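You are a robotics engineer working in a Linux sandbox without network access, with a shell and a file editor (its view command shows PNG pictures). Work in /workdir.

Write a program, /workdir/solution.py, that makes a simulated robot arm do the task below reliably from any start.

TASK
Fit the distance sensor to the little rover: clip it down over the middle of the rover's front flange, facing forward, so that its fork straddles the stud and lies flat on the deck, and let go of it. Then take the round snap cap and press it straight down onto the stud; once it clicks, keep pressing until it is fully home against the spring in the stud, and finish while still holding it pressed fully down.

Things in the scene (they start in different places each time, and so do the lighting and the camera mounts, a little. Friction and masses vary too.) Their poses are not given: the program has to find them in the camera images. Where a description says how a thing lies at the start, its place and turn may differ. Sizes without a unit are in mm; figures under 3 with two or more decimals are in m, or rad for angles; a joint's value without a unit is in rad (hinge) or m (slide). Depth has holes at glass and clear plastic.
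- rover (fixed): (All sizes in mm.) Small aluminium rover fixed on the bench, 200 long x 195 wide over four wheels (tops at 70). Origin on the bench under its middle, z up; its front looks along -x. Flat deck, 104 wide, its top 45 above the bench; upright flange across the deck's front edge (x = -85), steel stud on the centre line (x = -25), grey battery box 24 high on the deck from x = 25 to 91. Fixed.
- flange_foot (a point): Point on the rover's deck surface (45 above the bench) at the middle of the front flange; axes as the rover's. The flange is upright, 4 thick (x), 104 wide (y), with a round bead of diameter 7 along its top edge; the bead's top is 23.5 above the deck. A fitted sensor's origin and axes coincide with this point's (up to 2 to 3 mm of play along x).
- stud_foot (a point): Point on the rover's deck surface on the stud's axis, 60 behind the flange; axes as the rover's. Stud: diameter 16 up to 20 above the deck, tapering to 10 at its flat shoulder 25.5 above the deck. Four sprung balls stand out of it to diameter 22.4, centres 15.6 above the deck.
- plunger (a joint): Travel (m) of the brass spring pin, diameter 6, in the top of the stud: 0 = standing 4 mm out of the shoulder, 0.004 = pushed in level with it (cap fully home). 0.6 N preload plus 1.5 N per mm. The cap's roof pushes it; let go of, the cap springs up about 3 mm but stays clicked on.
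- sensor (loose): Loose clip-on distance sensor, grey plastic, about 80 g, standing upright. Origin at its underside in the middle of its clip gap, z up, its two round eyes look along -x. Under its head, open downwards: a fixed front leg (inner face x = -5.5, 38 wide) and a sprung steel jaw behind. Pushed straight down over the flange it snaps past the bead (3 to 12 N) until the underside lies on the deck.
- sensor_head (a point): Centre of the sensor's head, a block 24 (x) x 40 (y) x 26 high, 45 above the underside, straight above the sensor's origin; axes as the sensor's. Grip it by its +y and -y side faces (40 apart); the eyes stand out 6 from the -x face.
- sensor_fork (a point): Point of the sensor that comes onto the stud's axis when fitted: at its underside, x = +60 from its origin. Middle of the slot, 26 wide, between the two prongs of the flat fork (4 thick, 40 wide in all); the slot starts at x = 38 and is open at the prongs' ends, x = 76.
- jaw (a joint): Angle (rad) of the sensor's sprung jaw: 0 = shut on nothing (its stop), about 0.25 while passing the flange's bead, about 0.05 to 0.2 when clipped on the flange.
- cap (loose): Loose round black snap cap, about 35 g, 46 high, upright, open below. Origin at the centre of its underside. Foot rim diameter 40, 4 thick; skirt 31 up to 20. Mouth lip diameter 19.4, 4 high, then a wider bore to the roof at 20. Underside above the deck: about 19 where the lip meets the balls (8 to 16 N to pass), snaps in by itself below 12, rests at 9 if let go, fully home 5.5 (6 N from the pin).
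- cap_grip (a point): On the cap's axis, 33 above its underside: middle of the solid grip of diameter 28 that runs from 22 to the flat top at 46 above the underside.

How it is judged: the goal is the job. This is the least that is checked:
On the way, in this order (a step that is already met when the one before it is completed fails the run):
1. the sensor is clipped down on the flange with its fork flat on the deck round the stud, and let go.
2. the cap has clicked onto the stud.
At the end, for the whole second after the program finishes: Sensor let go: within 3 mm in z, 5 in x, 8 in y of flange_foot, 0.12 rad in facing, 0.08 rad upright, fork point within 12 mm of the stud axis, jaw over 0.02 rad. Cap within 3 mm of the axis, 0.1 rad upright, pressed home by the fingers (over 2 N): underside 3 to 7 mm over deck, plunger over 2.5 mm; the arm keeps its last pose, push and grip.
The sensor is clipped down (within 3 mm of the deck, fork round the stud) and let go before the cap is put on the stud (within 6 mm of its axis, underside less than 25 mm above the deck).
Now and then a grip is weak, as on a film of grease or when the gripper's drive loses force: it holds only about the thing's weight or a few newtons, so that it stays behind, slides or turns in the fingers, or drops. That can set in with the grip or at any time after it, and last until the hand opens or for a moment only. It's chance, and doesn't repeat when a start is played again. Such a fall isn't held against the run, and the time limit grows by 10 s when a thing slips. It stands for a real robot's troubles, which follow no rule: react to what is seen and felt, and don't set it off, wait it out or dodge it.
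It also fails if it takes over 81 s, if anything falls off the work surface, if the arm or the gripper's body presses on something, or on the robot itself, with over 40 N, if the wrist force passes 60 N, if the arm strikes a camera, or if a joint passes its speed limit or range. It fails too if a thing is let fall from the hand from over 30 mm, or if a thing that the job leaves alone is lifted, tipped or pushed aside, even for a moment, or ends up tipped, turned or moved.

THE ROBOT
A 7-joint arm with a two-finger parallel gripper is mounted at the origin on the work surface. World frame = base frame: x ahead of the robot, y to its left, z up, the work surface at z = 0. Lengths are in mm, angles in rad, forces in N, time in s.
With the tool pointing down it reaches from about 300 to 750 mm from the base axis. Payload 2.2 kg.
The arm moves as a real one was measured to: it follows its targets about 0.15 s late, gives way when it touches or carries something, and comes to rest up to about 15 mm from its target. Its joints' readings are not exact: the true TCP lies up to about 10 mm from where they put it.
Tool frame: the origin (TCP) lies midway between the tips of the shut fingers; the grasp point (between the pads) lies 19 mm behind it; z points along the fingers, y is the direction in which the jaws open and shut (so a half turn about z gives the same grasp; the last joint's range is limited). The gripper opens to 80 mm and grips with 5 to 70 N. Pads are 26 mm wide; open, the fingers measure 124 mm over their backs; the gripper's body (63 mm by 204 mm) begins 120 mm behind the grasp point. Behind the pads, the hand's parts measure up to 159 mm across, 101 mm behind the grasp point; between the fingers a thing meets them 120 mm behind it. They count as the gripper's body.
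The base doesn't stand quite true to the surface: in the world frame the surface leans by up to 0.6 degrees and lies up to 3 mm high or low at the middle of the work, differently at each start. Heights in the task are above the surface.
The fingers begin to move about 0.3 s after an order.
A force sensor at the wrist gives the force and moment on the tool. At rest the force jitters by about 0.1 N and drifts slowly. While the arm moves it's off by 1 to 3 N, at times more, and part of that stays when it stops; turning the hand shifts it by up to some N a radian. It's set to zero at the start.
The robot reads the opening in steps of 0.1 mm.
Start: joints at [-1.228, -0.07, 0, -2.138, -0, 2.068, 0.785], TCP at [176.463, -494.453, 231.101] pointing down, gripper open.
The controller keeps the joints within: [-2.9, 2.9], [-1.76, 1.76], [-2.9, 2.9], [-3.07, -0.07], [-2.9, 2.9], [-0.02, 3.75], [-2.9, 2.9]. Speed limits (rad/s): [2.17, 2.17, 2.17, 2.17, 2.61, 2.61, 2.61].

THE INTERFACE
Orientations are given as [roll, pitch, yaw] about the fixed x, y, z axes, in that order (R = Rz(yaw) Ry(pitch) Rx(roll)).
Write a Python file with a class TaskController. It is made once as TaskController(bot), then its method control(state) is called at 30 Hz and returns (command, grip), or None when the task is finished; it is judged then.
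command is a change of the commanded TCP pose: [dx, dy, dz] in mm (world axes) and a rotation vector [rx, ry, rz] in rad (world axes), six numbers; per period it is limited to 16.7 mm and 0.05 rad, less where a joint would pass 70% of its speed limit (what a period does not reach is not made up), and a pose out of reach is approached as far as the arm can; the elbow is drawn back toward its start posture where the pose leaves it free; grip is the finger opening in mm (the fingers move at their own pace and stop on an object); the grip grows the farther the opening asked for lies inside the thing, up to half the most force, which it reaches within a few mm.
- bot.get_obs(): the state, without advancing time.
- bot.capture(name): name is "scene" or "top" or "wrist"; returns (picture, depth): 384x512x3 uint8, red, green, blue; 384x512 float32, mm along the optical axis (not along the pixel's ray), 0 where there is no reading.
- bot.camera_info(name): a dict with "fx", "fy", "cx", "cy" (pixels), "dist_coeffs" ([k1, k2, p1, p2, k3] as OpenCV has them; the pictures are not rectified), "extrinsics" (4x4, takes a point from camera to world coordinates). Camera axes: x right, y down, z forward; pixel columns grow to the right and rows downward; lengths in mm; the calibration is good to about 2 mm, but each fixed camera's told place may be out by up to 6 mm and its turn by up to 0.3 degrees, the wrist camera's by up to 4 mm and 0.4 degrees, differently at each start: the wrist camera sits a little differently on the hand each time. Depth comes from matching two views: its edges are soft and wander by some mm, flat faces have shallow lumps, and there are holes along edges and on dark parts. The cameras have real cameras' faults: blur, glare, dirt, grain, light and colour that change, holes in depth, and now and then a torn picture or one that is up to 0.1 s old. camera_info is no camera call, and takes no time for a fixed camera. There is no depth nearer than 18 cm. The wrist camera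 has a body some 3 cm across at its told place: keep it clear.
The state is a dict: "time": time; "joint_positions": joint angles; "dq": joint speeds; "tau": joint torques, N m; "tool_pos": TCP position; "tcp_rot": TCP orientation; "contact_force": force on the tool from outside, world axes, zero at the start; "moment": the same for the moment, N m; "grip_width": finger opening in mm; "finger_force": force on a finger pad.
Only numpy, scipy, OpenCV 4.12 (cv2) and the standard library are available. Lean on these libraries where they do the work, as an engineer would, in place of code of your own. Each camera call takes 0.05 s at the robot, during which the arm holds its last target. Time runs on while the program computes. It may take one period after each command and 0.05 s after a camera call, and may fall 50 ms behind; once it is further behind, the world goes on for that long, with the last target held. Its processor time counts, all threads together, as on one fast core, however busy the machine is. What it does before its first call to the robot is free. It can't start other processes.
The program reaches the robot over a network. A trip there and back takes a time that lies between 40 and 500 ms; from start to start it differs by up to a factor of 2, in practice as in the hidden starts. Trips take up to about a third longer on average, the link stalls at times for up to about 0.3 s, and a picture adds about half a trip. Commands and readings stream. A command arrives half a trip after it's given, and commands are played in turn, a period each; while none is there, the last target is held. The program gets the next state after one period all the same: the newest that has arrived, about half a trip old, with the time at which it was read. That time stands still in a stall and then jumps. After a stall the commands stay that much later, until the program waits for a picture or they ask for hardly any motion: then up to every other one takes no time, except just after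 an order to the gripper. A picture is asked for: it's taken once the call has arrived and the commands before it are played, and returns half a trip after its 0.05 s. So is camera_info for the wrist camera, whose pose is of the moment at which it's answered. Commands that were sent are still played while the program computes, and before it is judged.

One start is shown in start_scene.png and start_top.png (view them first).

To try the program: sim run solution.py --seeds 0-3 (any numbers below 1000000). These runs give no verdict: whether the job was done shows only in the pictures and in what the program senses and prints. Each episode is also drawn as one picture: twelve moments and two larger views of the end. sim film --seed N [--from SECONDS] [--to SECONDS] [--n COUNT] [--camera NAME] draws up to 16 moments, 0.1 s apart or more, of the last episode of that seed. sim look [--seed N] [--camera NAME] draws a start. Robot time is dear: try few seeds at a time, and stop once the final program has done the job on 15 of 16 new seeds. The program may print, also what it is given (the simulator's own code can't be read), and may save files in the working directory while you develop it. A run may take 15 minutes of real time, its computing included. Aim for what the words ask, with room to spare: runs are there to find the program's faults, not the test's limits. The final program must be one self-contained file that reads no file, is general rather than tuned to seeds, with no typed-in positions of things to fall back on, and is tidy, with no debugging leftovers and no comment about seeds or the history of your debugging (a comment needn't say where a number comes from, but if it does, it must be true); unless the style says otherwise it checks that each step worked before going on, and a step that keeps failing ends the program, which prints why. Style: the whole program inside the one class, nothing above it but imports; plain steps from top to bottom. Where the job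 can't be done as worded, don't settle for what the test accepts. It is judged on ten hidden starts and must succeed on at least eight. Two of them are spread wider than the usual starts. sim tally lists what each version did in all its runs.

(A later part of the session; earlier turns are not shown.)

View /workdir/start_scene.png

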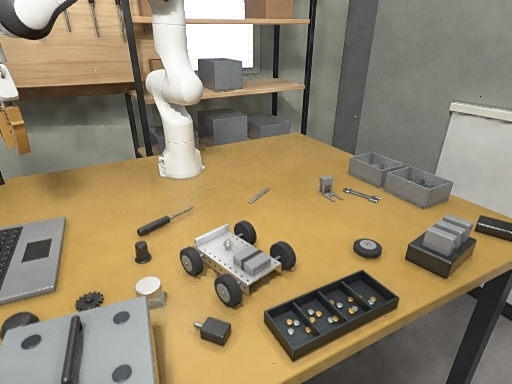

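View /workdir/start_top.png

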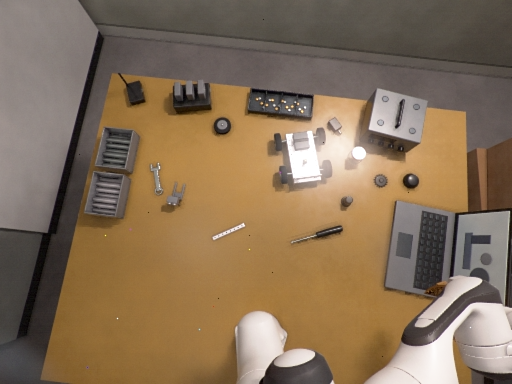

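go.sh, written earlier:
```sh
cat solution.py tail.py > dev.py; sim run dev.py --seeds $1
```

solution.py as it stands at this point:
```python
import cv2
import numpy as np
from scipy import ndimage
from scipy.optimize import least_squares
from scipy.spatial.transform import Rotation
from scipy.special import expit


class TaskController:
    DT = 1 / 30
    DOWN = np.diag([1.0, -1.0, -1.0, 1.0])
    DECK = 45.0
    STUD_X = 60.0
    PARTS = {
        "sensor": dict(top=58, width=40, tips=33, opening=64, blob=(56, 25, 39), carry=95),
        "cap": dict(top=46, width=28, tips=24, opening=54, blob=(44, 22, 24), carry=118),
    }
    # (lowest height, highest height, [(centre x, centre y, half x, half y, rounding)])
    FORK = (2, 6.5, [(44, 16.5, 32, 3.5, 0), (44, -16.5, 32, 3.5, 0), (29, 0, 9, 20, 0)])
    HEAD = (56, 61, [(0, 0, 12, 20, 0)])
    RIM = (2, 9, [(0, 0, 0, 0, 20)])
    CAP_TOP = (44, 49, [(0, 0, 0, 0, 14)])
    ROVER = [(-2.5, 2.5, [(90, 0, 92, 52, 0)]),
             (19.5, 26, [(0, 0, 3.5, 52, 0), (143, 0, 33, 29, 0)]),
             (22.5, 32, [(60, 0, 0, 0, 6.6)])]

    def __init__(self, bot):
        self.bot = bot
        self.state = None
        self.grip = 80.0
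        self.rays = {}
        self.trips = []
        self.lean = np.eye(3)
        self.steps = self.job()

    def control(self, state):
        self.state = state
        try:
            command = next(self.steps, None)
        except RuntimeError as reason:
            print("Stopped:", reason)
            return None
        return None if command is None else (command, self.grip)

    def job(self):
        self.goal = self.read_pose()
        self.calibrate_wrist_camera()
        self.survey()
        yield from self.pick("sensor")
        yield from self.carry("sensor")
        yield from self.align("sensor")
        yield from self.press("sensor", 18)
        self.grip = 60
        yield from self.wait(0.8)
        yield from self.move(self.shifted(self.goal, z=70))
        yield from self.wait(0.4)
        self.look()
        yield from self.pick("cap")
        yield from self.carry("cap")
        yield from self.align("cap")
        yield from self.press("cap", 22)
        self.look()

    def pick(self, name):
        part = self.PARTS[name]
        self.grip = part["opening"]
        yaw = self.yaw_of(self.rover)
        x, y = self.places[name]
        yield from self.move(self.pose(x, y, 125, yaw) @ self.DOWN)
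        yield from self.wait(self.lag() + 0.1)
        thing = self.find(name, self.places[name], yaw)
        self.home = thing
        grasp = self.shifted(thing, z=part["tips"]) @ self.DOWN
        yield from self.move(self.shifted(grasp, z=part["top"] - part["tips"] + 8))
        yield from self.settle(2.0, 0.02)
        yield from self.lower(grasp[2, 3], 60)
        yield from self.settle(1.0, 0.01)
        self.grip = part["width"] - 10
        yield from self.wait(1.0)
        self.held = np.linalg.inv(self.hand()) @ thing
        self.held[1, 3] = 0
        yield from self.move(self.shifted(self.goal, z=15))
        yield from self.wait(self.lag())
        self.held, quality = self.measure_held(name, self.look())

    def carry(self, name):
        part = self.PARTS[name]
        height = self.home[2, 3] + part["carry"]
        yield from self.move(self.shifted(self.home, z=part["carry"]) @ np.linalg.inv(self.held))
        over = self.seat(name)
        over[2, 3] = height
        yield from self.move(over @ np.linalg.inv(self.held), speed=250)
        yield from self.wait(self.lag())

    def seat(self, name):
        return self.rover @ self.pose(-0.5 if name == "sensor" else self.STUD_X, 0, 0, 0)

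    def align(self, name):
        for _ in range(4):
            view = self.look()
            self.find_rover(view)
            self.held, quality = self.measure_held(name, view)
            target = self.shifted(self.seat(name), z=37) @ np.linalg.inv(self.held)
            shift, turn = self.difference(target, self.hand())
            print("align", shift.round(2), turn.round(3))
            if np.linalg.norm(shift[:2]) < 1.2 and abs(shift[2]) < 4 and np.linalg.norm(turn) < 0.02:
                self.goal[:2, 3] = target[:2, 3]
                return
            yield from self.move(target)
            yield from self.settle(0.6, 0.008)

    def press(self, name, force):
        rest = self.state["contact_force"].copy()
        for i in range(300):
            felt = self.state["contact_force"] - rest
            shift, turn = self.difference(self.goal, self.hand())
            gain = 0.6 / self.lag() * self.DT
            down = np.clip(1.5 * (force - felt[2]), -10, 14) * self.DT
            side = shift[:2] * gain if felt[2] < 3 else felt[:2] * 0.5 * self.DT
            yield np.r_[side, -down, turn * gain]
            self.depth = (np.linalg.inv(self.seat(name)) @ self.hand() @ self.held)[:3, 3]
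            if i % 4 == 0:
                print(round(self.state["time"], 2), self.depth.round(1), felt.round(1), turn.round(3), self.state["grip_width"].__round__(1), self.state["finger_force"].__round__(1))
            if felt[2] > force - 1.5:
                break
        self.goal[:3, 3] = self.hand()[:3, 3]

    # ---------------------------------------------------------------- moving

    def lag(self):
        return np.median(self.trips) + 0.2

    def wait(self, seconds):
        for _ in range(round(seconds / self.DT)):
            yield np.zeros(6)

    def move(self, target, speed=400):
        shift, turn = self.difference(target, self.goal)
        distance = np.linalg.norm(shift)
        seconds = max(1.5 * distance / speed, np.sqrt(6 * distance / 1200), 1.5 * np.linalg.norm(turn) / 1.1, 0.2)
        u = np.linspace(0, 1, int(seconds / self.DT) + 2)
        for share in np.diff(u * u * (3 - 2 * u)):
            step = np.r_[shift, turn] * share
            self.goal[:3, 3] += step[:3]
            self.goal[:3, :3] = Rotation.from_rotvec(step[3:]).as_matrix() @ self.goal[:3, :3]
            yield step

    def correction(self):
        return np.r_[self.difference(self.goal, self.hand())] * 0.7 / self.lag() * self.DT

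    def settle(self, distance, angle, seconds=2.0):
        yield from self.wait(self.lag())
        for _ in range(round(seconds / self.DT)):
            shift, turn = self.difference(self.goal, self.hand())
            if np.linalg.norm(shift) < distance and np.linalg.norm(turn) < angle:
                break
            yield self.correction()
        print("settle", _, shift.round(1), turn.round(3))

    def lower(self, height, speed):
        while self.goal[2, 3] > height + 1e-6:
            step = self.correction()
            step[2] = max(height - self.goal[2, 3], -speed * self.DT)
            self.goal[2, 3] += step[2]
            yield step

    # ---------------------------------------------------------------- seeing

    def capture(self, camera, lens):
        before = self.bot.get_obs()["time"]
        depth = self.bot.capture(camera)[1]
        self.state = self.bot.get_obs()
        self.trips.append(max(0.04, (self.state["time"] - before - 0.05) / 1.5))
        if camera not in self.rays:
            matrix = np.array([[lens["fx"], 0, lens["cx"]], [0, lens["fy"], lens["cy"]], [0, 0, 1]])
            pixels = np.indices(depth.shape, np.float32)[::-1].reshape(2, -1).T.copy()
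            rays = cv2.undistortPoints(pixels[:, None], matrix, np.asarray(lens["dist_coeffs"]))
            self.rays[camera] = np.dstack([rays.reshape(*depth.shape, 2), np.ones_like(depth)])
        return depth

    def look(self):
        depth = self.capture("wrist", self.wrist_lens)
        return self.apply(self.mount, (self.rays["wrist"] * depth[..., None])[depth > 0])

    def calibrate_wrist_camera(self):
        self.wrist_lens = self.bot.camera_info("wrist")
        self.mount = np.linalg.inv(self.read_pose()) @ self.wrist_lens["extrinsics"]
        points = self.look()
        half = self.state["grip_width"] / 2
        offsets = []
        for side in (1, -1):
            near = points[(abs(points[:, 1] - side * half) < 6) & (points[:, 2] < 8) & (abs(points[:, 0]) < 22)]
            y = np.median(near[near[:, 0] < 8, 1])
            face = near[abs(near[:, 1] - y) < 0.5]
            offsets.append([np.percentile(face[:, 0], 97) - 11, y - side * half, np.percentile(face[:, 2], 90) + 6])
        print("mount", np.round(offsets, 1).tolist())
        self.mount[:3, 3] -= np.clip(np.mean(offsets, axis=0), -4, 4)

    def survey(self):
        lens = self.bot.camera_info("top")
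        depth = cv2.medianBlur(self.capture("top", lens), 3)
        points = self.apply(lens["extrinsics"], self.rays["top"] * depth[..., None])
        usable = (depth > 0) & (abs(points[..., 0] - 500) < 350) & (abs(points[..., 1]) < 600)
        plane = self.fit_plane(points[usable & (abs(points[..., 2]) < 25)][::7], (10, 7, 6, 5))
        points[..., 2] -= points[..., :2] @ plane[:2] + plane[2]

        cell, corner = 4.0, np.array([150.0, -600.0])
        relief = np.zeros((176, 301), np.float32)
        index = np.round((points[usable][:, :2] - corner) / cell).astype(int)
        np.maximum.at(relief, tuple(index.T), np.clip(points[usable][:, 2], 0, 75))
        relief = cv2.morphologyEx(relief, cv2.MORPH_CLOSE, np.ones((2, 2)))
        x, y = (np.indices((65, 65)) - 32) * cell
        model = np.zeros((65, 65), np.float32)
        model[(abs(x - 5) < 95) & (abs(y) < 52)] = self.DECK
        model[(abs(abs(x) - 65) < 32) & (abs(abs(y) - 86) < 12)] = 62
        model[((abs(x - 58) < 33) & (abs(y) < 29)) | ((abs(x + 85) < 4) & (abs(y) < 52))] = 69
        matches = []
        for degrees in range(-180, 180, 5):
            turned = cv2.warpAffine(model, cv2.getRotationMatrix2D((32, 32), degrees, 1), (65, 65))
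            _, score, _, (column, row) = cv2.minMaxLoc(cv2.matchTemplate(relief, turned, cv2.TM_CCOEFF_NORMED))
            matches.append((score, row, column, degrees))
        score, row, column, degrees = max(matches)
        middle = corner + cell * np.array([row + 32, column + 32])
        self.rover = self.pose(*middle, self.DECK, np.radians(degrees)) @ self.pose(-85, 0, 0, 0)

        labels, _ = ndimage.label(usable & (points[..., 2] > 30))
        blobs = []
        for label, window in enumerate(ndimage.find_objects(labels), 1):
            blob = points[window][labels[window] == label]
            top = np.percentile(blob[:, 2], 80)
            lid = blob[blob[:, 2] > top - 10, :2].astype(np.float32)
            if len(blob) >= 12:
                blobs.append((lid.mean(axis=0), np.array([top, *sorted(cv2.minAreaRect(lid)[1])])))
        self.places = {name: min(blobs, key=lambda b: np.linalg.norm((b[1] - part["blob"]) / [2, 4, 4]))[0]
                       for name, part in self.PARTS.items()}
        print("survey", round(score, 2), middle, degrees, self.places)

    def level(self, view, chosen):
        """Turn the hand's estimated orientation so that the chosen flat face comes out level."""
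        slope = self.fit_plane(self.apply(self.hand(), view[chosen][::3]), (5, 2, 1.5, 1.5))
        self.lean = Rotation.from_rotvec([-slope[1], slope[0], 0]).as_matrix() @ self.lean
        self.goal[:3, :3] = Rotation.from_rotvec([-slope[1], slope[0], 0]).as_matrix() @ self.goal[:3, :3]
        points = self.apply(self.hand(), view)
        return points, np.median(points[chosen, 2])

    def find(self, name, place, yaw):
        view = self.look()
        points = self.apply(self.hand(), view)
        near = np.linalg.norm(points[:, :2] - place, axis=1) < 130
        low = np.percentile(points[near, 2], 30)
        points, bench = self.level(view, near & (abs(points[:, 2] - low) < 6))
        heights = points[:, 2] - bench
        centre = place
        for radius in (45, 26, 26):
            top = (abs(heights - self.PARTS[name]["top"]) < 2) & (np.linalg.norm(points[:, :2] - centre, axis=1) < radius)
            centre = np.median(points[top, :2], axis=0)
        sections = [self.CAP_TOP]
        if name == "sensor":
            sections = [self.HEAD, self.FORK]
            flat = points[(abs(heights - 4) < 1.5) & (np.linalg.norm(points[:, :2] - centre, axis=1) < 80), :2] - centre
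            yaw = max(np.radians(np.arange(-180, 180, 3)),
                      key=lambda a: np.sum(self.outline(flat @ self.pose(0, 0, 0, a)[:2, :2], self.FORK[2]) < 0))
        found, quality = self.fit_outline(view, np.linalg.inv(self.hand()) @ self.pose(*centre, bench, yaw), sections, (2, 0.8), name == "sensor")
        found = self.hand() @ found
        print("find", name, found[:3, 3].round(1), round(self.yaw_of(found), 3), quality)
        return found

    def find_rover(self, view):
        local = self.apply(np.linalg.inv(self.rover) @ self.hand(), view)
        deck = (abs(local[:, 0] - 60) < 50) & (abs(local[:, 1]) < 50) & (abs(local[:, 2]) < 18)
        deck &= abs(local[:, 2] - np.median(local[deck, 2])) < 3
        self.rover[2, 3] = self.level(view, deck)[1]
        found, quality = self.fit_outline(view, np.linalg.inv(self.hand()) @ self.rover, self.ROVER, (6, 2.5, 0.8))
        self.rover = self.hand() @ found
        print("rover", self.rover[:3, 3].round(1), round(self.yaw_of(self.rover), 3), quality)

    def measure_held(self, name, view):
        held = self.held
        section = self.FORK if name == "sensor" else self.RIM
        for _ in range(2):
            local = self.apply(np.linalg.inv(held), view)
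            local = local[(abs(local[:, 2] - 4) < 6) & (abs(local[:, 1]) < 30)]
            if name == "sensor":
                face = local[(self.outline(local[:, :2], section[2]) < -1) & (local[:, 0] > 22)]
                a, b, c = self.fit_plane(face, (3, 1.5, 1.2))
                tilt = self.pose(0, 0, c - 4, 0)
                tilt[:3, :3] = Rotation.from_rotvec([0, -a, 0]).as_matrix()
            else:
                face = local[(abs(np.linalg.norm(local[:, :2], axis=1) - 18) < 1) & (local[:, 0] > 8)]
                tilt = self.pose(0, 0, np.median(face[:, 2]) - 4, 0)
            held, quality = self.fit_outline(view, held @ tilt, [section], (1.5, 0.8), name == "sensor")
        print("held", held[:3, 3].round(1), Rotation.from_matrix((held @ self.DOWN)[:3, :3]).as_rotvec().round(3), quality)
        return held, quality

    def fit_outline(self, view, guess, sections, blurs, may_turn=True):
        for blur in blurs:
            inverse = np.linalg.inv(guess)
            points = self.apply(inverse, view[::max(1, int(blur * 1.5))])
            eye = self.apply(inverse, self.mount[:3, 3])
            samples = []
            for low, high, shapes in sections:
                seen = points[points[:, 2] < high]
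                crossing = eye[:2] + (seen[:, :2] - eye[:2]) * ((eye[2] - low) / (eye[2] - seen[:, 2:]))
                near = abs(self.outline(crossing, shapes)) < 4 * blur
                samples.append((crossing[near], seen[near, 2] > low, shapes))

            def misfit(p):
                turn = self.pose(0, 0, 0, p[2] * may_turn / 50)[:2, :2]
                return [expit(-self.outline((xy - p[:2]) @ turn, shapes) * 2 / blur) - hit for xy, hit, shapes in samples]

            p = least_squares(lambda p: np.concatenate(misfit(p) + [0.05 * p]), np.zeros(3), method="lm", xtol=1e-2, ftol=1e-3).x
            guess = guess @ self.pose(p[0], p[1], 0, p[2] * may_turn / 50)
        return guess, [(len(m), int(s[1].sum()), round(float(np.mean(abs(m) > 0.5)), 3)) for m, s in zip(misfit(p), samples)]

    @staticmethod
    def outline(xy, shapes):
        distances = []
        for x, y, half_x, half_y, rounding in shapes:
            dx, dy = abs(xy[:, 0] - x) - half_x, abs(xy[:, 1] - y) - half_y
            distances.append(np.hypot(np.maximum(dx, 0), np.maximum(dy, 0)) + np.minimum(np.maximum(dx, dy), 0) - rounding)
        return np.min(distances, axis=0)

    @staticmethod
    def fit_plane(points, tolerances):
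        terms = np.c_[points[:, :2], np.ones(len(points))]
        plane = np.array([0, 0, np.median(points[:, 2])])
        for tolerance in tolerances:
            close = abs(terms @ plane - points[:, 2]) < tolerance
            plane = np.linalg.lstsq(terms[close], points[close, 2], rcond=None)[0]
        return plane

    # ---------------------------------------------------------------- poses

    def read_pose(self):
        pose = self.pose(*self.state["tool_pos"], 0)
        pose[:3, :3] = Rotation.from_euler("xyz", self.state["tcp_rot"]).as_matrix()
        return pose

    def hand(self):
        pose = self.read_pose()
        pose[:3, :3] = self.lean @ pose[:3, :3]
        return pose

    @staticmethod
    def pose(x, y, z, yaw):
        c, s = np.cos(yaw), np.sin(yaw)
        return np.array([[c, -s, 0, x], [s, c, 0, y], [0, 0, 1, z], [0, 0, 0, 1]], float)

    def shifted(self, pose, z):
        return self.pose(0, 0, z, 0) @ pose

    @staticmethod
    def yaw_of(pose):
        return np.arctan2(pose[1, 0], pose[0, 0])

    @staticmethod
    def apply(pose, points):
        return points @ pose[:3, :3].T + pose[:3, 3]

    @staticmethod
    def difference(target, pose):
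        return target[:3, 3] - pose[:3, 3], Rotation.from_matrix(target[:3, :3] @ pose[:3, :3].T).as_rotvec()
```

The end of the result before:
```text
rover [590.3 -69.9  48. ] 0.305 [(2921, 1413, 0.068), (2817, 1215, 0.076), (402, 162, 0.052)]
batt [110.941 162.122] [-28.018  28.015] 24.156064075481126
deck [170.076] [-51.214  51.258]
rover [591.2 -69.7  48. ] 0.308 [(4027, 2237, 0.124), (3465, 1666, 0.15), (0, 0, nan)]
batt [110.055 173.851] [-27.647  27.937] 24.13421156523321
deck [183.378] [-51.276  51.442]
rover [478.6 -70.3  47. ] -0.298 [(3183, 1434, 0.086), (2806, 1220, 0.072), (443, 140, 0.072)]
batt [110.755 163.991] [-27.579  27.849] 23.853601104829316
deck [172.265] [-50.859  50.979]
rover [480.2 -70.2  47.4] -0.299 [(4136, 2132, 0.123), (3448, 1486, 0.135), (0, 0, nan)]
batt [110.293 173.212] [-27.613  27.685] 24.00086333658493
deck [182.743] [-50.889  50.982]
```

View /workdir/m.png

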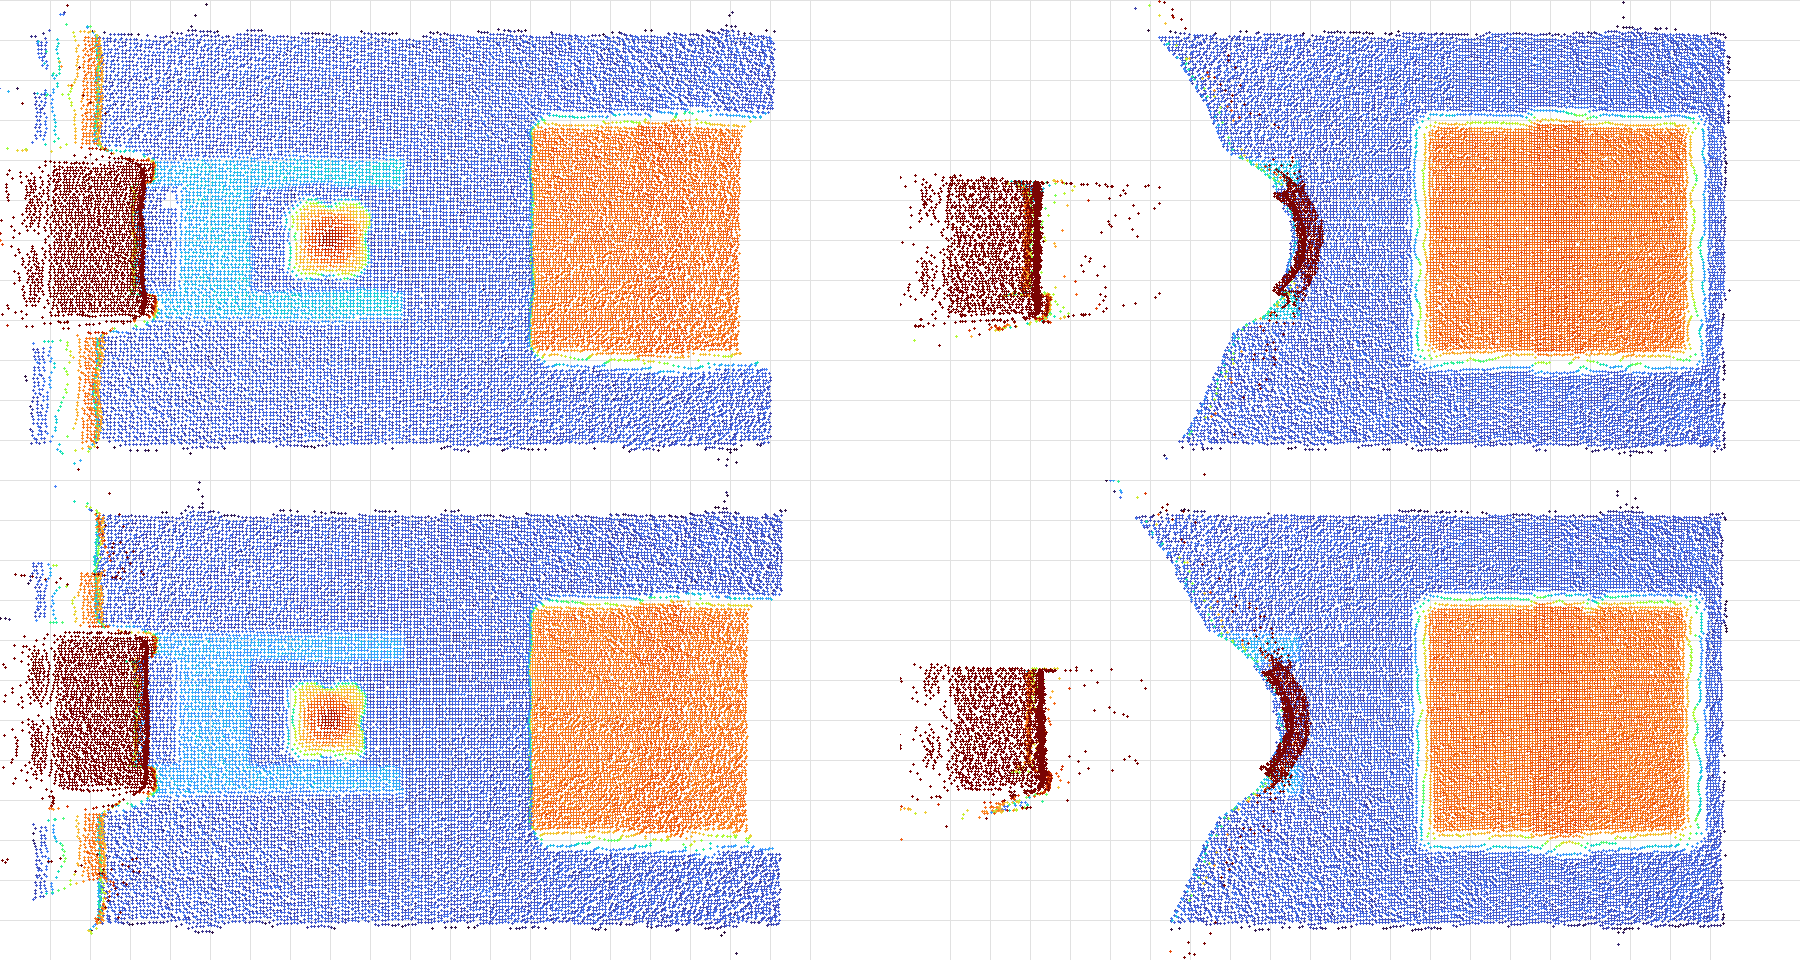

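```bash
cd /workdir; python3 - <<'E'
s=open('solution.py').read()
a=s.index("    def job(self):");b=s.index("    # ---------------------------------------------------------------- seeing")
new='''    def job(self):
        self.goal = self.read_pose()
        self.calibrate_wrist_camera()
        self.survey()
        yield from self.pick("sensor")
        yield from self.carry("sensor")
        yield from self.align("sensor")
        yield from self.press("sensor", 0)
        self.grip = 60
        yield from self.wait(0.8)
        yield from self.move(self.shifted(self.goal, z=70))
        yield from self.wait(0.4)
        self.look()
        yield from self.pick("cap")
        yield from self.carry("cap")
        yield from self.align("cap")
        yield from self.press("cap", 5.5)

    def pick(self, name):
        part = self.PARTS[name]
        self.grip = part["opening"]
        yaw = self.yaw_of(self.rover)
        x, y = self.places[name]
        yield from self.move(self.pose(x, y, 125, yaw) @ self.DOWN)
        yield from self.wait(self.lag() + 0.1)
        thing = self.find(name, self.places[name], yaw)
        self.home = thing
        grasp = self.shifted(thing, z=part["tips"]) @ self.DOWN
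        yield from self.move(self.shifted(grasp, z=part["top"] - part["tips"] + 25))
        yield from self.descend(grasp, 45, 1.5, 0.2)
        self.grip = part["width"] - 10
        yield from self.wait(1.0)
        self.held = np.linalg.inv(self.hand()) @ thing
        self.held[1, 3] = 0
        print("expect", self.held[:3, 3].round(1))
        yield from self.move(self.shifted(self.goal, z=20))
        yield from self.wait(self.lag())
        self.held, quality = self.measure_held(name, self.look())

    def carry(self, name):
        part = self.PARTS[name]
        height = self.home[2, 3] + part["carry"]
        yield from self.move(self.shifted(self.home, z=part["carry"]) @ np.linalg.inv(self.held))
        over = self.seat(name)
        over[2, 3] = height
        yield from self.move(over @ np.linalg.inv(self.held), speed=250)
        yield from self.wait(self.lag())

    def seat(self, name):
        return self.rover @ self.pose(0 if name == "sensor" else self.STUD_X, 0, 0, 0)

    def align(self, name):
        view = self.look()
        self.find_rover(view)
        self.held, quality = self.measure_held(name, view)
        target = self.shifted(self.seat(name), z=35) @ np.linalg.inv(self.held)
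        yield from self.move(self.shifted(target, z=self.goal[2, 3] - target[2, 3]))
        yield from self.descend(target, 25, 1.5, 0.25)
        view = self.look()
        self.find_rover(view)
        self.held, quality = self.measure_held(name, view)

    def press(self, name, home):
        rest = self.state["contact_force"].copy()
        self.goal = self.seat(name) @ np.linalg.inv(self.held)
        done = 0
        for i in range(300):
            felt = self.state["contact_force"] - rest
            depth = (np.linalg.inv(self.seat(name)) @ self.hand() @ self.held)[:3, 3]
            error = self.predicted_error()
            step = self.GAIN * error
            force = 14 if depth[2] < home + 2.5 else 28
            step[2] = -np.clip(2 * (force - felt[2]), -10, 14) * self.DT
            if felt[2] > 3:
                step[:2] = felt[:2] * 0.5 * self.DT
            elif depth[2] > 22:
                step[2] *= np.clip(3 - np.linalg.norm(depth[:2]), 0, 1)
            yield step
            if i % 8 == 0:
                print(round(self.state["time"], 2), depth.round(1), felt.round(1), error[3:].round(3), self.state["grip_width"].__round__(1), self.state["finger_force"].__round__(1))
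            done = done + 1 if depth[2] < home + 2.5 and abs(felt[2] - force) < 3 else 0
            if done > 8 or depth[2] < home - 5:
                break
        print("pressed", depth.round(1), felt.round(1))
        self.goal = self.hand()
        view = self.look()
        self.find_rover(view)
        self.held, quality = self.measure_held(name, view)
        print("seen", (np.linalg.inv(self.seat(name)) @ self.hand() @ self.held)[:3, 3].round(1))

    # ---------------------------------------------------------------- moving

    def lag(self):
        return np.median(self.trips) + 0.18

    def wait(self, seconds):
        for _ in range(round(seconds / self.DT)):
            yield np.zeros(6)

    def move(self, target, speed=400):
        shift, turn = self.difference(target, self.goal)
        distance = np.linalg.norm(shift)
        seconds = max(1.5 * distance / speed, np.sqrt(6 * distance / 1200), 1.5 * np.linalg.norm(turn) / 1.1, 0.2)
        u = np.linspace(0, 1, int(seconds / self.DT) + 2)
        for share in np.diff(u * u * (3 - 2 * u)):
            yield np.r_[shift, turn] * share
        self.goal = target.copy()

    def predicted_error(self):
        now, lag = self.state["time"], self.lag()
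        pending = sum(step * np.clip((sent + lag - now) / 0.2 + 0.5, 0, 1) for sent, step in self.sent)
        return np.r_[self.difference(self.goal, self.hand())] - pending

    def descend(self, target, speed, tolerance, funnel):
        yield from self.wait(self.lag())
        self.goal = target.copy()
        for i in range(round(5 / self.DT)):
            shift, turn = self.difference(target, self.hand())
            aside, above = np.linalg.norm(shift[:2]), -shift[2]
            if above < 1.5 and aside < tolerance:
                break
            step = self.GAIN * self.predicted_error()
            step[2] = np.clip(step[2], -speed * self.DT, 0) * np.clip((tolerance + funnel * above - aside) / 2 + 1, 0, 1)
            yield step
        print("descend", i, shift.round(1), turn.round(3))

'''
s=s[:a]+new+s[b:]
s=s.replace("    DT = 1 / 30\n","    DT = 1 / 30\n    GAIN = 0.15\n").replace("import cv2\n","from collections import deque\n\nimport cv2\n",1)
s=s.replace("        self.trips = []\n","        self.trips = []\n        self.sent = deque(maxlen=40)\n")
s=s.replace("        return None if command is None else (command, self.grip)","        if command is None:\n            return None\n        self.sent.append((self.state[\"time\"], command))\n        return command, self.grip")
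s=s.replace("(90, 0, 92, 52, 0)","(85, 0, 99.5, 51.5, 0)").replace("(0, 0, 0, 0, 20)","(0, 0, 0, 0, 19.4)").replace("(143, 0, 33, 29, 0)","(143, 0, 32.5, 28.5, 0)")
s=s.replace("round(float(np.mean(abs(m) > 0.5)), 3)","round(float(np.sum(abs(m) > 0.5)/(len(m)+1)), 3)").replace("carry=95","carry=105")
open('solution.py','w').write(s)
E
sh go.sh 3-6
```

```text
seed 3: ran (40.11 s, 0.97 s of it while the program computed)
  peaks (forces smoothed over 0.04 s; joint_speed as a share of its limit): {'wrist_N': 21.7, 'joint_speed': 0.41}
  printed:
    mount [[-0.5, 0.9, -1.1], [0.8, 0.9, -1.4]]
    survey 0.85 [590. -44.] 5 {'sensor': array([ 421.28864, -240.19232], dtype=float32), 'cap': array([435.6908 , 200.39085], dtype=float32)}
    find sensor [ 4.245e+02 -2.446e+02 -2.000e-01] -0.376 [(1135, 401, 0.107), (2010, 1054, 0.067)]
    descend 46 [-0.3  0.2 -1.2] [-0.     0.     0.001]
    expect [-0.7  0.  32.9]
    held [ 0.3  0.  32.6] [ 0.004 -0.001 -0.02 ] [(3973, 1739, 0.067)]
    rover [499.6 -55.2  46.8] 0.05 [(3093, 1670, 0.062), (2563, 1299, 0.072), (433, 158, 0.058)]
    held [ 0.3 -0.3 32.5] [ 0.004 -0.003 -0.013] [(3907, 1593, 0.085)]
    descend 78 [-0.4 -0.4 -1.4] [-0.002 -0.    -0.001]
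    rover [499.8 -55.1  46.2] 0.051 [(3408, 1896, 0.062), (3045, 1404, 0.055), (521, 174, 0.073)]
    held [ 0.3 -0.1 32.7] [ 0.004  0.001 -0.017] [(3903, 1658, 0.078)]
    14.43 [ 0.5  0.1 35.7] [0. 0. 0.] [-0.002  0.003 -0.004] 37.9 35.0
    14.72 [ 0.6  0.1 35.7] [-0.  -0.   0.1] [-0.001  0.001 -0.001] 37.9 35.0
    14.93 [ 0.3  0.4 33.5] [-0.3 -0.3  0.3] [-0.001  0.    -0.002] 37.9 35.0
    15.26 [ 0.5  0.6 29.2] [-0.2 -0.2  0.1] [-0.002 -0.001 -0.003] 37.9 35.0
    15.5 [ 0.8  0.6 28.4] [ 0.1 -0.1  0.4] [-0.001  0.    -0.002] 37.9 35.0
    15.77 [ 0.7  0.7 24.6] [ 0.4 -0.3  0.1] [-0.002 -0.001 -0.002] 37.9 35.0
    16.03 [ 0.5  0.8 20.7] [ 0.3 -0.4  0.2] [-0.002 -0.    -0.002] 37.9 35.0
    16.31 [ 0.2  1.  16.9] [ 0.3 -0.2  0.7] [-0.002  0.    -0.002] 37.9 35.0
    16.58 [ 2.3  0.9 14.7] [ 0.2 -0.2  3. ] [-0.002  0.004 -0.002] 37.9 35.0
    16.84 [ 2.3  0.8 14.3] [-0.3  0.   5.4] [-0.002  0.003 -0.002] 37.9 35.0
    17.11 [ 2.3  0.7 13.6] [-0.5  0.2  8.4] [-0.001  0.004 -0.002] 37.9 35.0
    17.39 [2.3 1.1 8.7] [ 2.  -0.4  1.1] [-0.002  0.003 -0.002] 37.9 34.9
    17.64 [2.8 1.9 0.1] [-2.4  0.4  6.7] [-0.002  0.002 -0.001] 37.9 35.0
    17.92 [2.7 1.9 0.1] [-1.4  0.8  7.9] [-0.001  0.002 -0.   ] 37.9 35.0
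    18.18 [ 2.6  1.9 -0. ] [-0.8  0.8 10.6] [-0.     0.002 -0.   ] 37.9 35.0
    18.43 [ 2.6  1.9 -0.1] [-0.8  0.8 13.2] [ 0.     0.002 -0.   ] 37.9 35.0
    pressed [ 2.5  1.8 -0.2] [-0.9  1.  14. ]
    rover [500.1 -54.4  46.3] 0.05 [(3980, 2305, 0.076), (1951, 429, 0.054), (727, 254, 0.058)]
    held [ 0.1 -0.2 32.4] [ 0.004 -0.003 -0.014] [(3921, 2100, 0.067)]
    seen [ 2.1  1.2 -0.1]
    find cap [442.1 205.4   1.1] 0.05 [(834, 288, 0.105)]
    descend 37 [-0.2  0.  -0.9] [ 0.001 -0.001  0.001]
    expect [-1.3  0.  23.8]
    held [-0.6 -0.2 23.1] [ 0.004 -0.003  0.001] [(662, 272, 0.029)]
    rover [500.1 -54.6  47.6] 0.049 [(3225, 1642, 0.034), (2510, 1317, 0.065), (0, 0, 0.0)]
    held [-0.7 -0.5 23.2] [ 0.004 -0.003  0.001] [(678, 301, 0.032)]
    descend 85 [-1.4 -0.4  0.8] [-0.003 -0.002 -0.001]
    rover [500.5 -54.7  47.2] 0.048 [(4377, 2374, 0.056), (3578, 1885, 0.07), (0, 0, 0.0)]
    held [-0.6 -0.2 23.1] [ 0.004 -0.003  0.001] [(692, 293, 0.026)]
    34.54 [ 0.9  0.6 33.9] [0. 0. 0.] [-0.006 -0.002 -0.002] 24.9 35.0
    34.79 [ 1.   0.6 33.9] [-0.  -0.3  0.3] [-0.002 -0.001 -0.001] 24.9 35.0
    35.08 [-0.   1.1 31.8] [-0.2 -0.1 -0.1] [-0.003 -0.    -0.001] 24.9 35.0
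    35.34 [-1.3  1.1 28.9] [-0.2 -0.3  0.4] [-0.001  0.001 -0.002] 24.9 35.0
    35.59 [-1.1  0.5 25.7] [-0.5  0.   0.6] [-0.001  0.    -0.003] 24.9 35.0
    35.87 [-0.6  0.1 21.3] [-0.2 -0.3  0.2] [-0.     0.    -0.004] 24.9 35.0
    36.1 [ 0.2  0.2 18.9] [-0.6 -0.1  2.2] [-0.     0.001 -0.004] 24.9 35.0
    36.41 [ 0.4  0.2 18.7] [-1.1  0.1  5.4] [-0.001  0.001 -0.004] 24.9 35.0
    36.66 [ 0.5  0.2 18.4] [-1.8  0.3  8.7] [-0.001  0.001 -0.003] 24.9 35.0
    36.95 [ 0.6  0.2 18.1] [-2.5  0.2 12.3] [-0.     0.001 -0.002] 24.9 35.0
    37.2 [ 0.8  0.3 17.9] [-2.7  0.5 15.5] [ 0.     0.002 -0.   ] 24.9 35.0
    37.47 [ 0.8  0.3 17.8] [-2.9  0.3 17.5] [ 0.     0.001 -0.   ] 24.9 35.0
    37.75 [ 0.5  0.3 15.4] [-1.3 -0.1 10.6] [0.    0.001 0.   ] 24.9 35.0
    37.99 [ 1.2 -0.4  5. ] [-1.5 -0.1 12.4] [0.001 0.002 0.   ] 24.9 35.0
    pressed [ 1.2 -0.4  4.9] [-1.9  0.1 14.6]
    rover [500.6 -54.4  47.1] 0.049 [(5391, 3054, 0.089), (3505, 1368, 0.09), (0, 0, 0.0)]
    held [-0.7 -0.3 22.6] [ 0.004 -0.003  0.001] [(716, 321, 0.043)]
    seen [ 1.  -0.7  5.4]
    REC 24383
seed 4: ran (37.53 s, 0.98 s of it while the program computed)
  peaks (forces smoothed over 0.04 s; joint_speed as a share of its limit): {'wrist_N': 20.98, 'joint_speed': 0.27}
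  printed:
    mount [[1.1, 0.8, 3.4], [1.2, 1.1, 2.9]]
    survey 0.86 [598. -32.] -15 {'sensor': array([ 534.9004, -213.947 ], dtype=float32), 'cap': array([481.35245, 287.71362], dtype=float32)}
    find sensor [ 547.4 -221.2    6.3] -0.344 [(1200, 444, 0.092), (2122, 1083, 0.057)]
    descend 91 [0.4 1.5 8.3] [ 0.008 -0.003  0.005]
    expect [ 0.1  0.  24.4]
    held [-0.3 -0.1 23.7] [ 0.    -0.001 -0.012] [(4127, 1717, 0.087)]
    rover [520.6 -15.4  51.2] -0.3 [(3362, 1780, 0.044), (3222, 1530, 0.06), (479, 173, 0.065)]
    held [-0.4 -0.2 23.8] [ 0.     0.001 -0.011] [(4063, 1675, 0.094)]
    descend 31 [ 0.1 -0.1 -1.5] [-0.  0.  0.]
    rover [520.9 -14.4  51. ] -0.3 [(3401, 1903, 0.072), (2991, 1380, 0.053), (551, 201, 0.042)]
    held [-0.3 -0.1 23.7] [ 0.    -0.001 -0.011] [(4108, 1680, 0.092)]
    13.27 [ 0.5 -0.9 35.1] [0. 0. 0.] [ 0.    -0.001  0.   ] 37.9 35.0
    13.53 [ 0.5 -0.7 34.9] [-0.   0.1  0.2] [ 0. -0.  0.] 37.9 35.0
    13.8 [-0.  -0.1 31.4] [-0.2 -0.1 -0.1] [-0. -0. -0.] 37.9 35.0
    14.07 [ 0.  -0.  27.4] [0.2 0.5 0.2] [-0. -0.  0.] 37.9 35.0
    14.33 [ 0.   0.1 23.8] [-0.1  0.1 -0.4] [-0. -0.  0.] 37.9 35.0
    14.59 [-0.   0.2 20. ] [ 0.  -0.   0.2] [-0. -0.  0.] 37.9 35.0
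    14.87 [ 0.1  0.2 16.5] [ 0.5 -0.4  0.4] [-0.     0.001  0.   ] 37.9 35.0
    15.13 [ 1.7  0.5 14.7] [-0.6 -0.3  3.5] [-0.     0.002  0.   ] 37.9 35.0
    15.41 [ 1.6  0.5 14.4] [ 0.  -0.4  5.6] [-0.     0.002  0.   ] 37.9 35.0
    15.66 [ 1.6  0.6 13.6] [-0.8 -0.1  8.6] [-0.     0.002 -0.   ] 37.9 35.0
    15.92 [1.5 0.6 6.4] [ 2.1 -1.  -1.2] [-0.001  0.001  0.   ] 37.9 35.0
    16.18 [1.7 0.5 0.2] [-2.5 -0.4  6.9] [-0.     0.001  0.   ] 37.9 35.0
    16.47 [1.6 0.4 0.2] [-1.8 -0.5  8.6] [-0.  0.  0.] 37.9 35.0
    16.73 [1.6 0.4 0.1] [-1.2 -0.4 10.5] [-0.     0.001  0.   ] 37.9 35.0
    17.0 [1.5 0.4 0. ] [-1.3 -0.3 12.2] [-0.     0.001 -0.   ] 37.9 35.0
    pressed [1.5 0.4 0. ] [-1.5 -0.3 13. ]
    rover [520.5 -14.2  51.1] -0.298 [(4108, 2397, 0.08), (1421, 134, 0.041), (762, 272, 0.045)]
    held [-0.5  0.1 23.4] [ 0.    -0.005 -0.014] [(4136, 2205, 0.056)]
    seen [1.8 0.  0.1]
    find cap [493.1 287.    5.9] -0.298 [(834, 295, 0.089)]
    descend 44 [-0.5  0.8 -1.5] [ 0.003  0.003 -0.001]
    expect [-2.   0.  24.4]
    held [-2.2 -0.2 23.7] [ 0.007 -0.01   0.008] [(595, 235, 0.04)]
    rover [521.2 -13.6  51.4] -0.299 [(3095, 1581, 0.041), (2378, 1209, 0.071), (0, 0, 0.0)]
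    held [-2.4 -0.5 23.8] [ 0.007 -0.01   0.008] [(596, 267, 0.045)]
    descend 71 [-1.5  0.3 -0.4] [ 0.    -0.004  0.001]
    rover [521.2 -14.7  51. ] -0.301 [(4185, 2303, 0.066), (3292, 1697, 0.068), (0, 0, 0.0)]
    held [-2.3 -0.4 23.8] [ 0.007 -0.01   0.008] [(616, 258, 0.032)]
    31.96 [ 1.   1.2 34.9] [0. 0. 0.] [ 0.    -0.002 -0.001] 24.9 35.0
    32.22 [ 1.1  1.2 34.4] [0.3 0.1 0.6] [ 0.    -0.001 -0.   ] 24.9 35.0
    32.48 [-0.4 -0.1 31.1] [ 0.   0.2 -0. ] [ 0. -0. -0.] 24.9 35.0
    32.75 [-0.8 -0.  27.9] [0.3 0.1 0.5] [ 0.     0.001 -0.   ] 24.9 35.0
    33.01 [-0.3  0.  24.4] [-0.4 -0.2  0.5] [0. 0. 0.] 24.9 35.0
    33.28 [ 0.  -0.1 20.5] [ 0.4 -0.2  0.6] [ 0. -0.  0.] 24.9 35.0
    33.55 [-0.1  0.2 19.1] [-0.8  0.3  3.8] [-0.  0.  0.] 24.9 35.0
    33.82 [ 0.1  0.2 18.8] [-1.2  0.3  7.4] [-0.     0.001  0.   ] 24.9 35.0
    34.08 [ 0.1  0.2 18.7] [-1.3  0.4  8. ] [-0.  0.  0.] 24.9 35.0
    34.35 [ 0.2  0.2 18.5] [-2.   0.2 11.3] [0.    0.001 0.   ] 24.9 35.0
    34.62 [ 0.3  0.2 18.2] [-2.4  0.3 15.1] [0.    0.002 0.   ] 24.9 35.0
    34.88 [ 0.4  0.3 18. ] [-2.8  0.4 17.8] [0.    0.002 0.   ] 24.9 35.0
    35.14 [ 0.2  0.3 16.2] [-1.5  0.6 13.4] [ 0.     0.002 -0.   ] 24.9 35.0
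    35.42 [0.6 1.  5.2] [-1.5  0.9 13. ] [ 0.001  0.003 -0.   ] 24.9 35.0
    pressed [0.6 1.  5.1] [-1.7  0.7 15. ]
    rover [521.  -14.8  51.1] -0.298 [(5157, 2883, 0.066), (4150, 2172, 0.101), (0, 0, 0.0)]
    held [-2.4 -0.2 23.2] [ 0.007 -0.01   0.008] [(606, 254, 0.046)]
    seen [0.6 0.8 5.5]
    REC 23960
seed 5: ran (44.36 s, 1.02 s of it while the program computed)
  peaks (forces smoothed over 0.04 s; joint_speed as a share of its limit): {'wrist_N': 17.34, 'joint_speed': 0.52}
  printed:
    mount [[3.0, 1.8, 2.0], [3.4, 2.2, 1.1]]
    survey 0.87 [678.  68.] -10 {'sensor': array([441.91617, 231.60793], dtype=float32), 'cap': array([ 424.3014 , -327.72263], dtype=float32)}
    find sensor [452.  231.3   4.1] -0.868 [(1177, 430, 0.104), (1993, 992, 0.07)]
    descend 63 [-0.7  0.5 -1.2] [0.004 0.002 0.   ]
    expect [-2.4  0.  33.1]
    held [-4.5 -0.3 32.9] [ 0.001 -0.018 -0.007] [(3792, 1637, 0.078)]
    rover [595.7  74.6  48.8] -0.164 [(3044, 1596, 0.041), (2564, 1183, 0.069), (401, 140, 0.104)]
    held [-4.7 -0.3 32.8] [ 0.001 -0.021 -0.007] [(3753, 1501, 0.109)]
    descend 74 [ 1.4  0.3 -0.7] [ 0.    -0.009 -0.007]
    rover [596.4  74.7  48.6] -0.164 [(3206, 1723, 0.048), (2864, 1308, 0.061), (504, 167, 0.085)]
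    held [-4.7 -0.3 33. ] [ 0.001 -0.017 -0.008] [(3758, 1524, 0.102)]
    16.8 [-0.2 -0.3 35.4] [0. 0. 0.] [ 0.     0.    -0.007] 37.9 35.0
    17.07 [-0.1 -0.2 35.3] [-0.  -0.1 -0.1] [ 0.     0.    -0.003] 37.9 35.0
    17.33 [ 0.1 -0.2 32.5] [-0.  -0.4  0.2] [ 0.    -0.    -0.003] 37.9 35.0
    17.61 [ 0.5 -0.1 28.7] [-0.3 -0.2 -0.3] [ 0.    -0.    -0.003] 37.9 35.0
    17.87 [ 1.   0.  25.2] [-0.1 -0.1 -0.5] [ 0.    -0.001 -0.003] 37.9 35.0
    18.1 [ 1.3  0.1 22. ] [ 0.2 -0.3 -0.3] [ 0.    -0.001 -0.002] 37.9 35.0
    18.41 [ 1.2  0.3 18.4] [-0.3  0.1 -0.1] [ 0.    -0.001 -0.001] 37.9 35.0
    18.67 [ 1.2  0.3 14.8] [ 0.5 -0.1  0.5] [-0.     0.001 -0.   ] 37.9 35.0
    18.93 [ 1.6  0.4 14.3] [-0.7 -0.2  4.6] [-0.     0.001  0.   ] 37.9 35.0
    19.19 [ 1.5  0.4 13.5] [-0.9 -0.2  7.3] [-0.     0.002 -0.   ] 37.9 35.0
    19.48 [ 1.4  0.5 12.4] [-0.1 -0.1  5.8] [-0.     0.002  0.   ] 37.9 35.0
    19.74 [ 1.8 -0.1 -0. ] [-2.5 -0.8  4.9] [ 0.001  0.001 -0.   ] 37.9 35.0
    19.97 [ 1.7 -0.2 -0.1] [-1.8 -0.9  6.9] [ 0.     0.001 -0.   ] 37.9 35.0
    20.27 [ 1.6 -0.2 -0.2] [-1.4 -0.6  8.7] [ 0.     0.001 -0.   ] 37.9 35.0
    20.54 [ 1.5 -0.2 -0.3] [-0.8 -0.5 10.5] [ 0.     0.001 -0.   ] 37.9 35.0
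    20.8 [ 1.5 -0.2 -0.4] [-1.  -0.5 12.7] [ 0.     0.001 -0.   ] 37.9 35.0
    pressed [ 1.5 -0.2 -0.4] [-1.1 -0.4 12.8]
    rover [595.7  75.3  48.3] -0.162 [(3897, 2158, 0.062), (2237, 903, 0.041), (686, 232, 0.06)]
    held [-4.6 -0.3 32.7] [ 0.001 -0.021 -0.005] [(3789, 1979, 0.051)]
    seen [ 2.4 -0.6  0.1]
    find cap [ 4.283e+02 -3.356e+02 -3.000e-01] -0.162 [(773, 280, 0.076)]
    descend 42 [-0.6 -0.1 -1.4] [-0.001  0.001 -0.   ]
    expect [-1.8  0.  23.4]
    held [-1. -0. 23.] [-0.008 -0.006 -0.002] [(649, 270, 0.028)]
    rover [596.6  74.2  48.8] -0.163 [(3386, 1658, 0.031), (2545, 1294, 0.071), (0, 0, 0.0)]
    held [-1.1 -0.  23. ] [-0.008 -0.006 -0.002] [(675, 295, 0.04)]
    descend 93 [-0.4 -0.1 -1.4] [ 0.001 -0.001  0.007]
    rover [596.7  74.8  48.5] -0.163 [(4282, 2238, 0.045), (3400, 1779, 0.059), (0, 0, 0.0)]
    held [-1.1  0.  23.1] [-0.008 -0.006 -0.002] [(630, 255, 0.038)]
    38.91 [ 1.5 -0.2 35.1] [0. 0. 0.] [0.001 0.001 0.007] 24.9 35.0
    39.17 [ 1.5 -0.2 35. ] [-0.  -0.   0.3] [0.    0.    0.002] 24.9 35.0
    39.42 [ 1.1  0.2 32.4] [0.  0.  0.5] [ 0.    -0.001  0.003] 24.9 35.0
    39.71 [ 1.3  0.3 28.3] [0.1 0.5 0.3] [ 0.    -0.001  0.003] 24.9 35.0
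    39.98 [ 1.7  0.5 24.9] [0.2 0.3 0.7] [ 0.    -0.001  0.003] 24.9 35.0
    40.24 [ 1.7  0.6 21.3] [0.3 0.1 0.4] [ 0.    -0.001  0.003] 24.9 35.0
    40.51 [ 0.3  0.5 18.8] [-1.1 -0.   3.7] [-0.    -0.002  0.002] 24.9 35.0
    40.77 [ 0.5  0.5 18.5] [-1.7  0.1  7.5] [-0.    -0.     0.001] 24.9 35.0
    41.03 [ 0.7  0.5 18.2] [-2.7 -0.3 11.4] [-0. -0.  0.] 24.9 35.0
    41.31 [ 0.8  0.5 17.9] [-3.  -0.4 15.3] [-0.  0.  0.] 24.9 35.0
    41.58 [ 1.3  0.5 17.4] [-3.  -0.4 17.6] [-0.     0.001 -0.   ] 24.9 35.0
    41.84 [ 0.2  0.1 10.4] [ 0.6 -1.5  1.7] [-0.     0.003  0.   ] 24.9 35.0
    42.09 [ 0.4 -0.2  5.3] [-1.3 -0.3 10. ] [-0.     0.003  0.   ] 24.9 35.0
    42.38 [ 0.3 -0.2  5.2] [-1.7 -0.2 11.6] [-0.     0.003 -0.   ] 24.9 35.0
    pressed [ 0.3 -0.3  5.2] [-2.  -0.3 13. ]
    rover [596.5  75.4  48.5] -0.164 [(5230, 2830, 0.061), (3662, 1579, 0.074), (0, 0, 0.0)]
    held [-1.  -0.1 23. ] [-0.008 -0.006 -0.002] [(671, 289, 0.046)]
    seen [ 0.8 -0.6  5.3]
    REC 24158
seed 6: stopped at 31.17 s: the program stopped with an error, or used up its computing time (31.17 s, 0.67 s of it while the program computed)
  peaks (forces smoothed over 0.04 s; joint_speed as a share of its limit): {'wrist_N': 14.17, 'joint_speed': 0.41}
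  printed:
    numpy/_core/fromnumeric.py:3860: RuntimeWarning: Mean of empty slice.
      return _methods._mean(a, axis=axis, dtype=dtype,
    numpy/_core/_methods.py:144: RuntimeWarning: invalid value encountered in scalar divide
      ret = ret.dtype.type(ret / rcount)
    numpy/linalg/_linalg.py:2431: RuntimeWarning: invalid value encountered in det
      r = _umath_linalg.det(a, signature=signature)
    Traceback (most recent call last):
      File "/workdir/dev.py", line 389, in control
        try: r=super().control(st)
               ~~~~~~~~~~~~~~~^^^^
      File "/workdir/dev.py", line 43, in control
        command = next(self.steps, None)
      File "/workdir/dev.py", line 65, in job
        yield from self.pick("cap")
      File "/workdir/dev.py", line 89, in pick
        self.held, quality = self.measure_held(name, self.look())
                             ~~~~~~~~~~~~~~~~~^^^^^^^^^^^^^^^^^^^
      File "/workdir/dev.py", line 303, in measure_held
        print("held", held[:3, 3].round(1), Rotation.from_matrix((held @ self.DOWN)[:3, :3]).as_rotvec().round(3), quality)
                                            ~~~~~~~~~~~~~~~~~~~~^^^^^^^^^^^^^^^^^^^^^^^^^^^^
      File "scipy/spatial/transform/_rotation.pyx", line 1159, in scipy.spatial.transform._rotation.Rotation.from_matrix
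    numpy.linalg.LinAlgError: SVD did not converge
    mount [[0.2, 1.9, -2.3], [0.2, 2.1, -3.4]]
    survey 0.84 [ 686. -108.] -5 {'sensor': array([480.6443, 363.9023], dtype=float32), 'cap': array([ 392.29715, -275.42722], dtype=float32)}
    find sensor [494.  367.5   6.6] -0.078 [(1249, 410, 0.122), (2159, 1078, 0.046)]
    descend 65 [-1.  -1.1  1.6] [-0.001 -0.001 -0.   ]
    expect [-0.9  0.  30. ]
    held [-2.9  0.2 29.1] [-0.    -0.002 -0.008] [(4101, 1697, 0.088)]
    rover [ 600.  -108.6   51.3] -0.097 [(3176, 1657, 0.036), (2999, 1369, 0.079), (366, 158, 0.093)]
    held [-3.2  0.1 29.2] [-0.    -0.    -0.008] [(3988, 1626, 0.099)]
    descend 73 [-0.   0.2  2.5] [-0.002 -0.015  0.009]
    rover [ 600.2 -109.2   50.8] -0.096 [(3517, 1890, 0.048), (2888, 1459, 0.074), (564, 188, 0.065)]
    held [-3.1  0.1 29.2] [-0.    -0.001 -0.007] [(4077, 1666, 0.094)]
    17.82 [ 3.5  0.7 31.1] [0. 0. 0.] [-0.003 -0.001  0.009] 37.9 35.0
    18.07 [ 3.9  0.7 30.8] [0.4 0.1 0.3] [-0.001  0.     0.003] 37.9 35.0
    18.34 [ 2.6  0.  29.3] [ 0.1 -0.1  0.5] [ 0.    -0.001  0.002] 37.9 35.0
    18.62 [ 1.6 -0.1 29.1] [ 0.4 -0.   0.6] [-0.    -0.     0.002] 37.9 35.0
    18.88 [ 0.   0.1 26.7] [ 0.1 -0.2  0.3] [ 0.    -0.     0.001] 37.9 35.0
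    19.13 [-1.1  0.2 24.1] [ 0.2 -0.2  0.4] [0.    0.001 0.001] 37.9 35.0
    19.42 [-2.   0.3 21.8] [ 0.5 -0.1  0.4] [0.    0.001 0.001] 37.9 35.0
    19.69 [-2.6  0.3 19.9] [0.2 0.  0.7] [0.    0.001 0.   ] 37.9 35.0
    19.95 [-0.6  0.2 16.7] [0.9 0.1 1.2] [ 0.001  0.004 -0.   ] 37.9 35.0
    20.15 [ 1.2  0.2 14.5] [1.5 0.2 3.3] [ 0.001  0.004 -0.   ] 37.9 35.0
    20.48 [ 1.2  0.1 14.1] [1.4 0.1 4.7] [ 0.001  0.005 -0.001] 37.9 35.0
    20.74 [ 1.1  0.1 13.4] [ 1.2 -0.2  7.2] [ 0.001  0.003 -0.001] 37.9 35.0
    21.02 [ 1.   0.1 10. ] [ 2.4 -0.   2.5] [ 0.     0.003 -0.001] 37.9 35.0
    21.27 [1.6 0.2 0. ] [-2.6  0.7  5.1] [ 0.     0.    -0.001] 37.9 35.0
    21.55 [ 1.5  0.2 -0. ] [-3.2  1.1  7.6] [ 0.     0.001 -0.001] 37.9 35.0
    21.82 [ 1.5  0.2 -0.1] [-3.8  1.1 10.7] [ 0.     0.001 -0.001] 37.9 35.0
    22.08 [ 1.4  0.3 -0.2] [-4.2  1.2 13.4] [ 0.     0.001 -0.001] 37.9 35.0
    pressed [ 1.4  0.3 -0.2] [-4.2  1.1 13.7]
    rover [ 599.9 -109.    50.8] -0.095 [(4190, 2307, 0.05), (1382, 105, 0.035), (759, 254, 0.05)]
    held [-3.2  0.1 29. ] [-0.    -0.003 -0.005] [(4085, 2157, 0.062)]
    seen [ 1.7  0.1 -0.2]
    find cap [ 395.7 -282.3    6.5] -0.095 [(851, 327, 0.067)]
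    descend 48 [-0.2  0.4 -1.3] [ 0.001 -0.001 -0.001]
    expect [-0.2  0.  24.4]
    REC 27710
seed 3 drawn, picture: /workdir/pics/film_16_3.png
seed 4 drawn, picture: /workdir/pics/film_16_4.png
seed 5 drawn, picture: /workdir/pics/film_16_5.png
seed 6 drawn, picture: /workdir/pics/film_16_6.png
4 run
```

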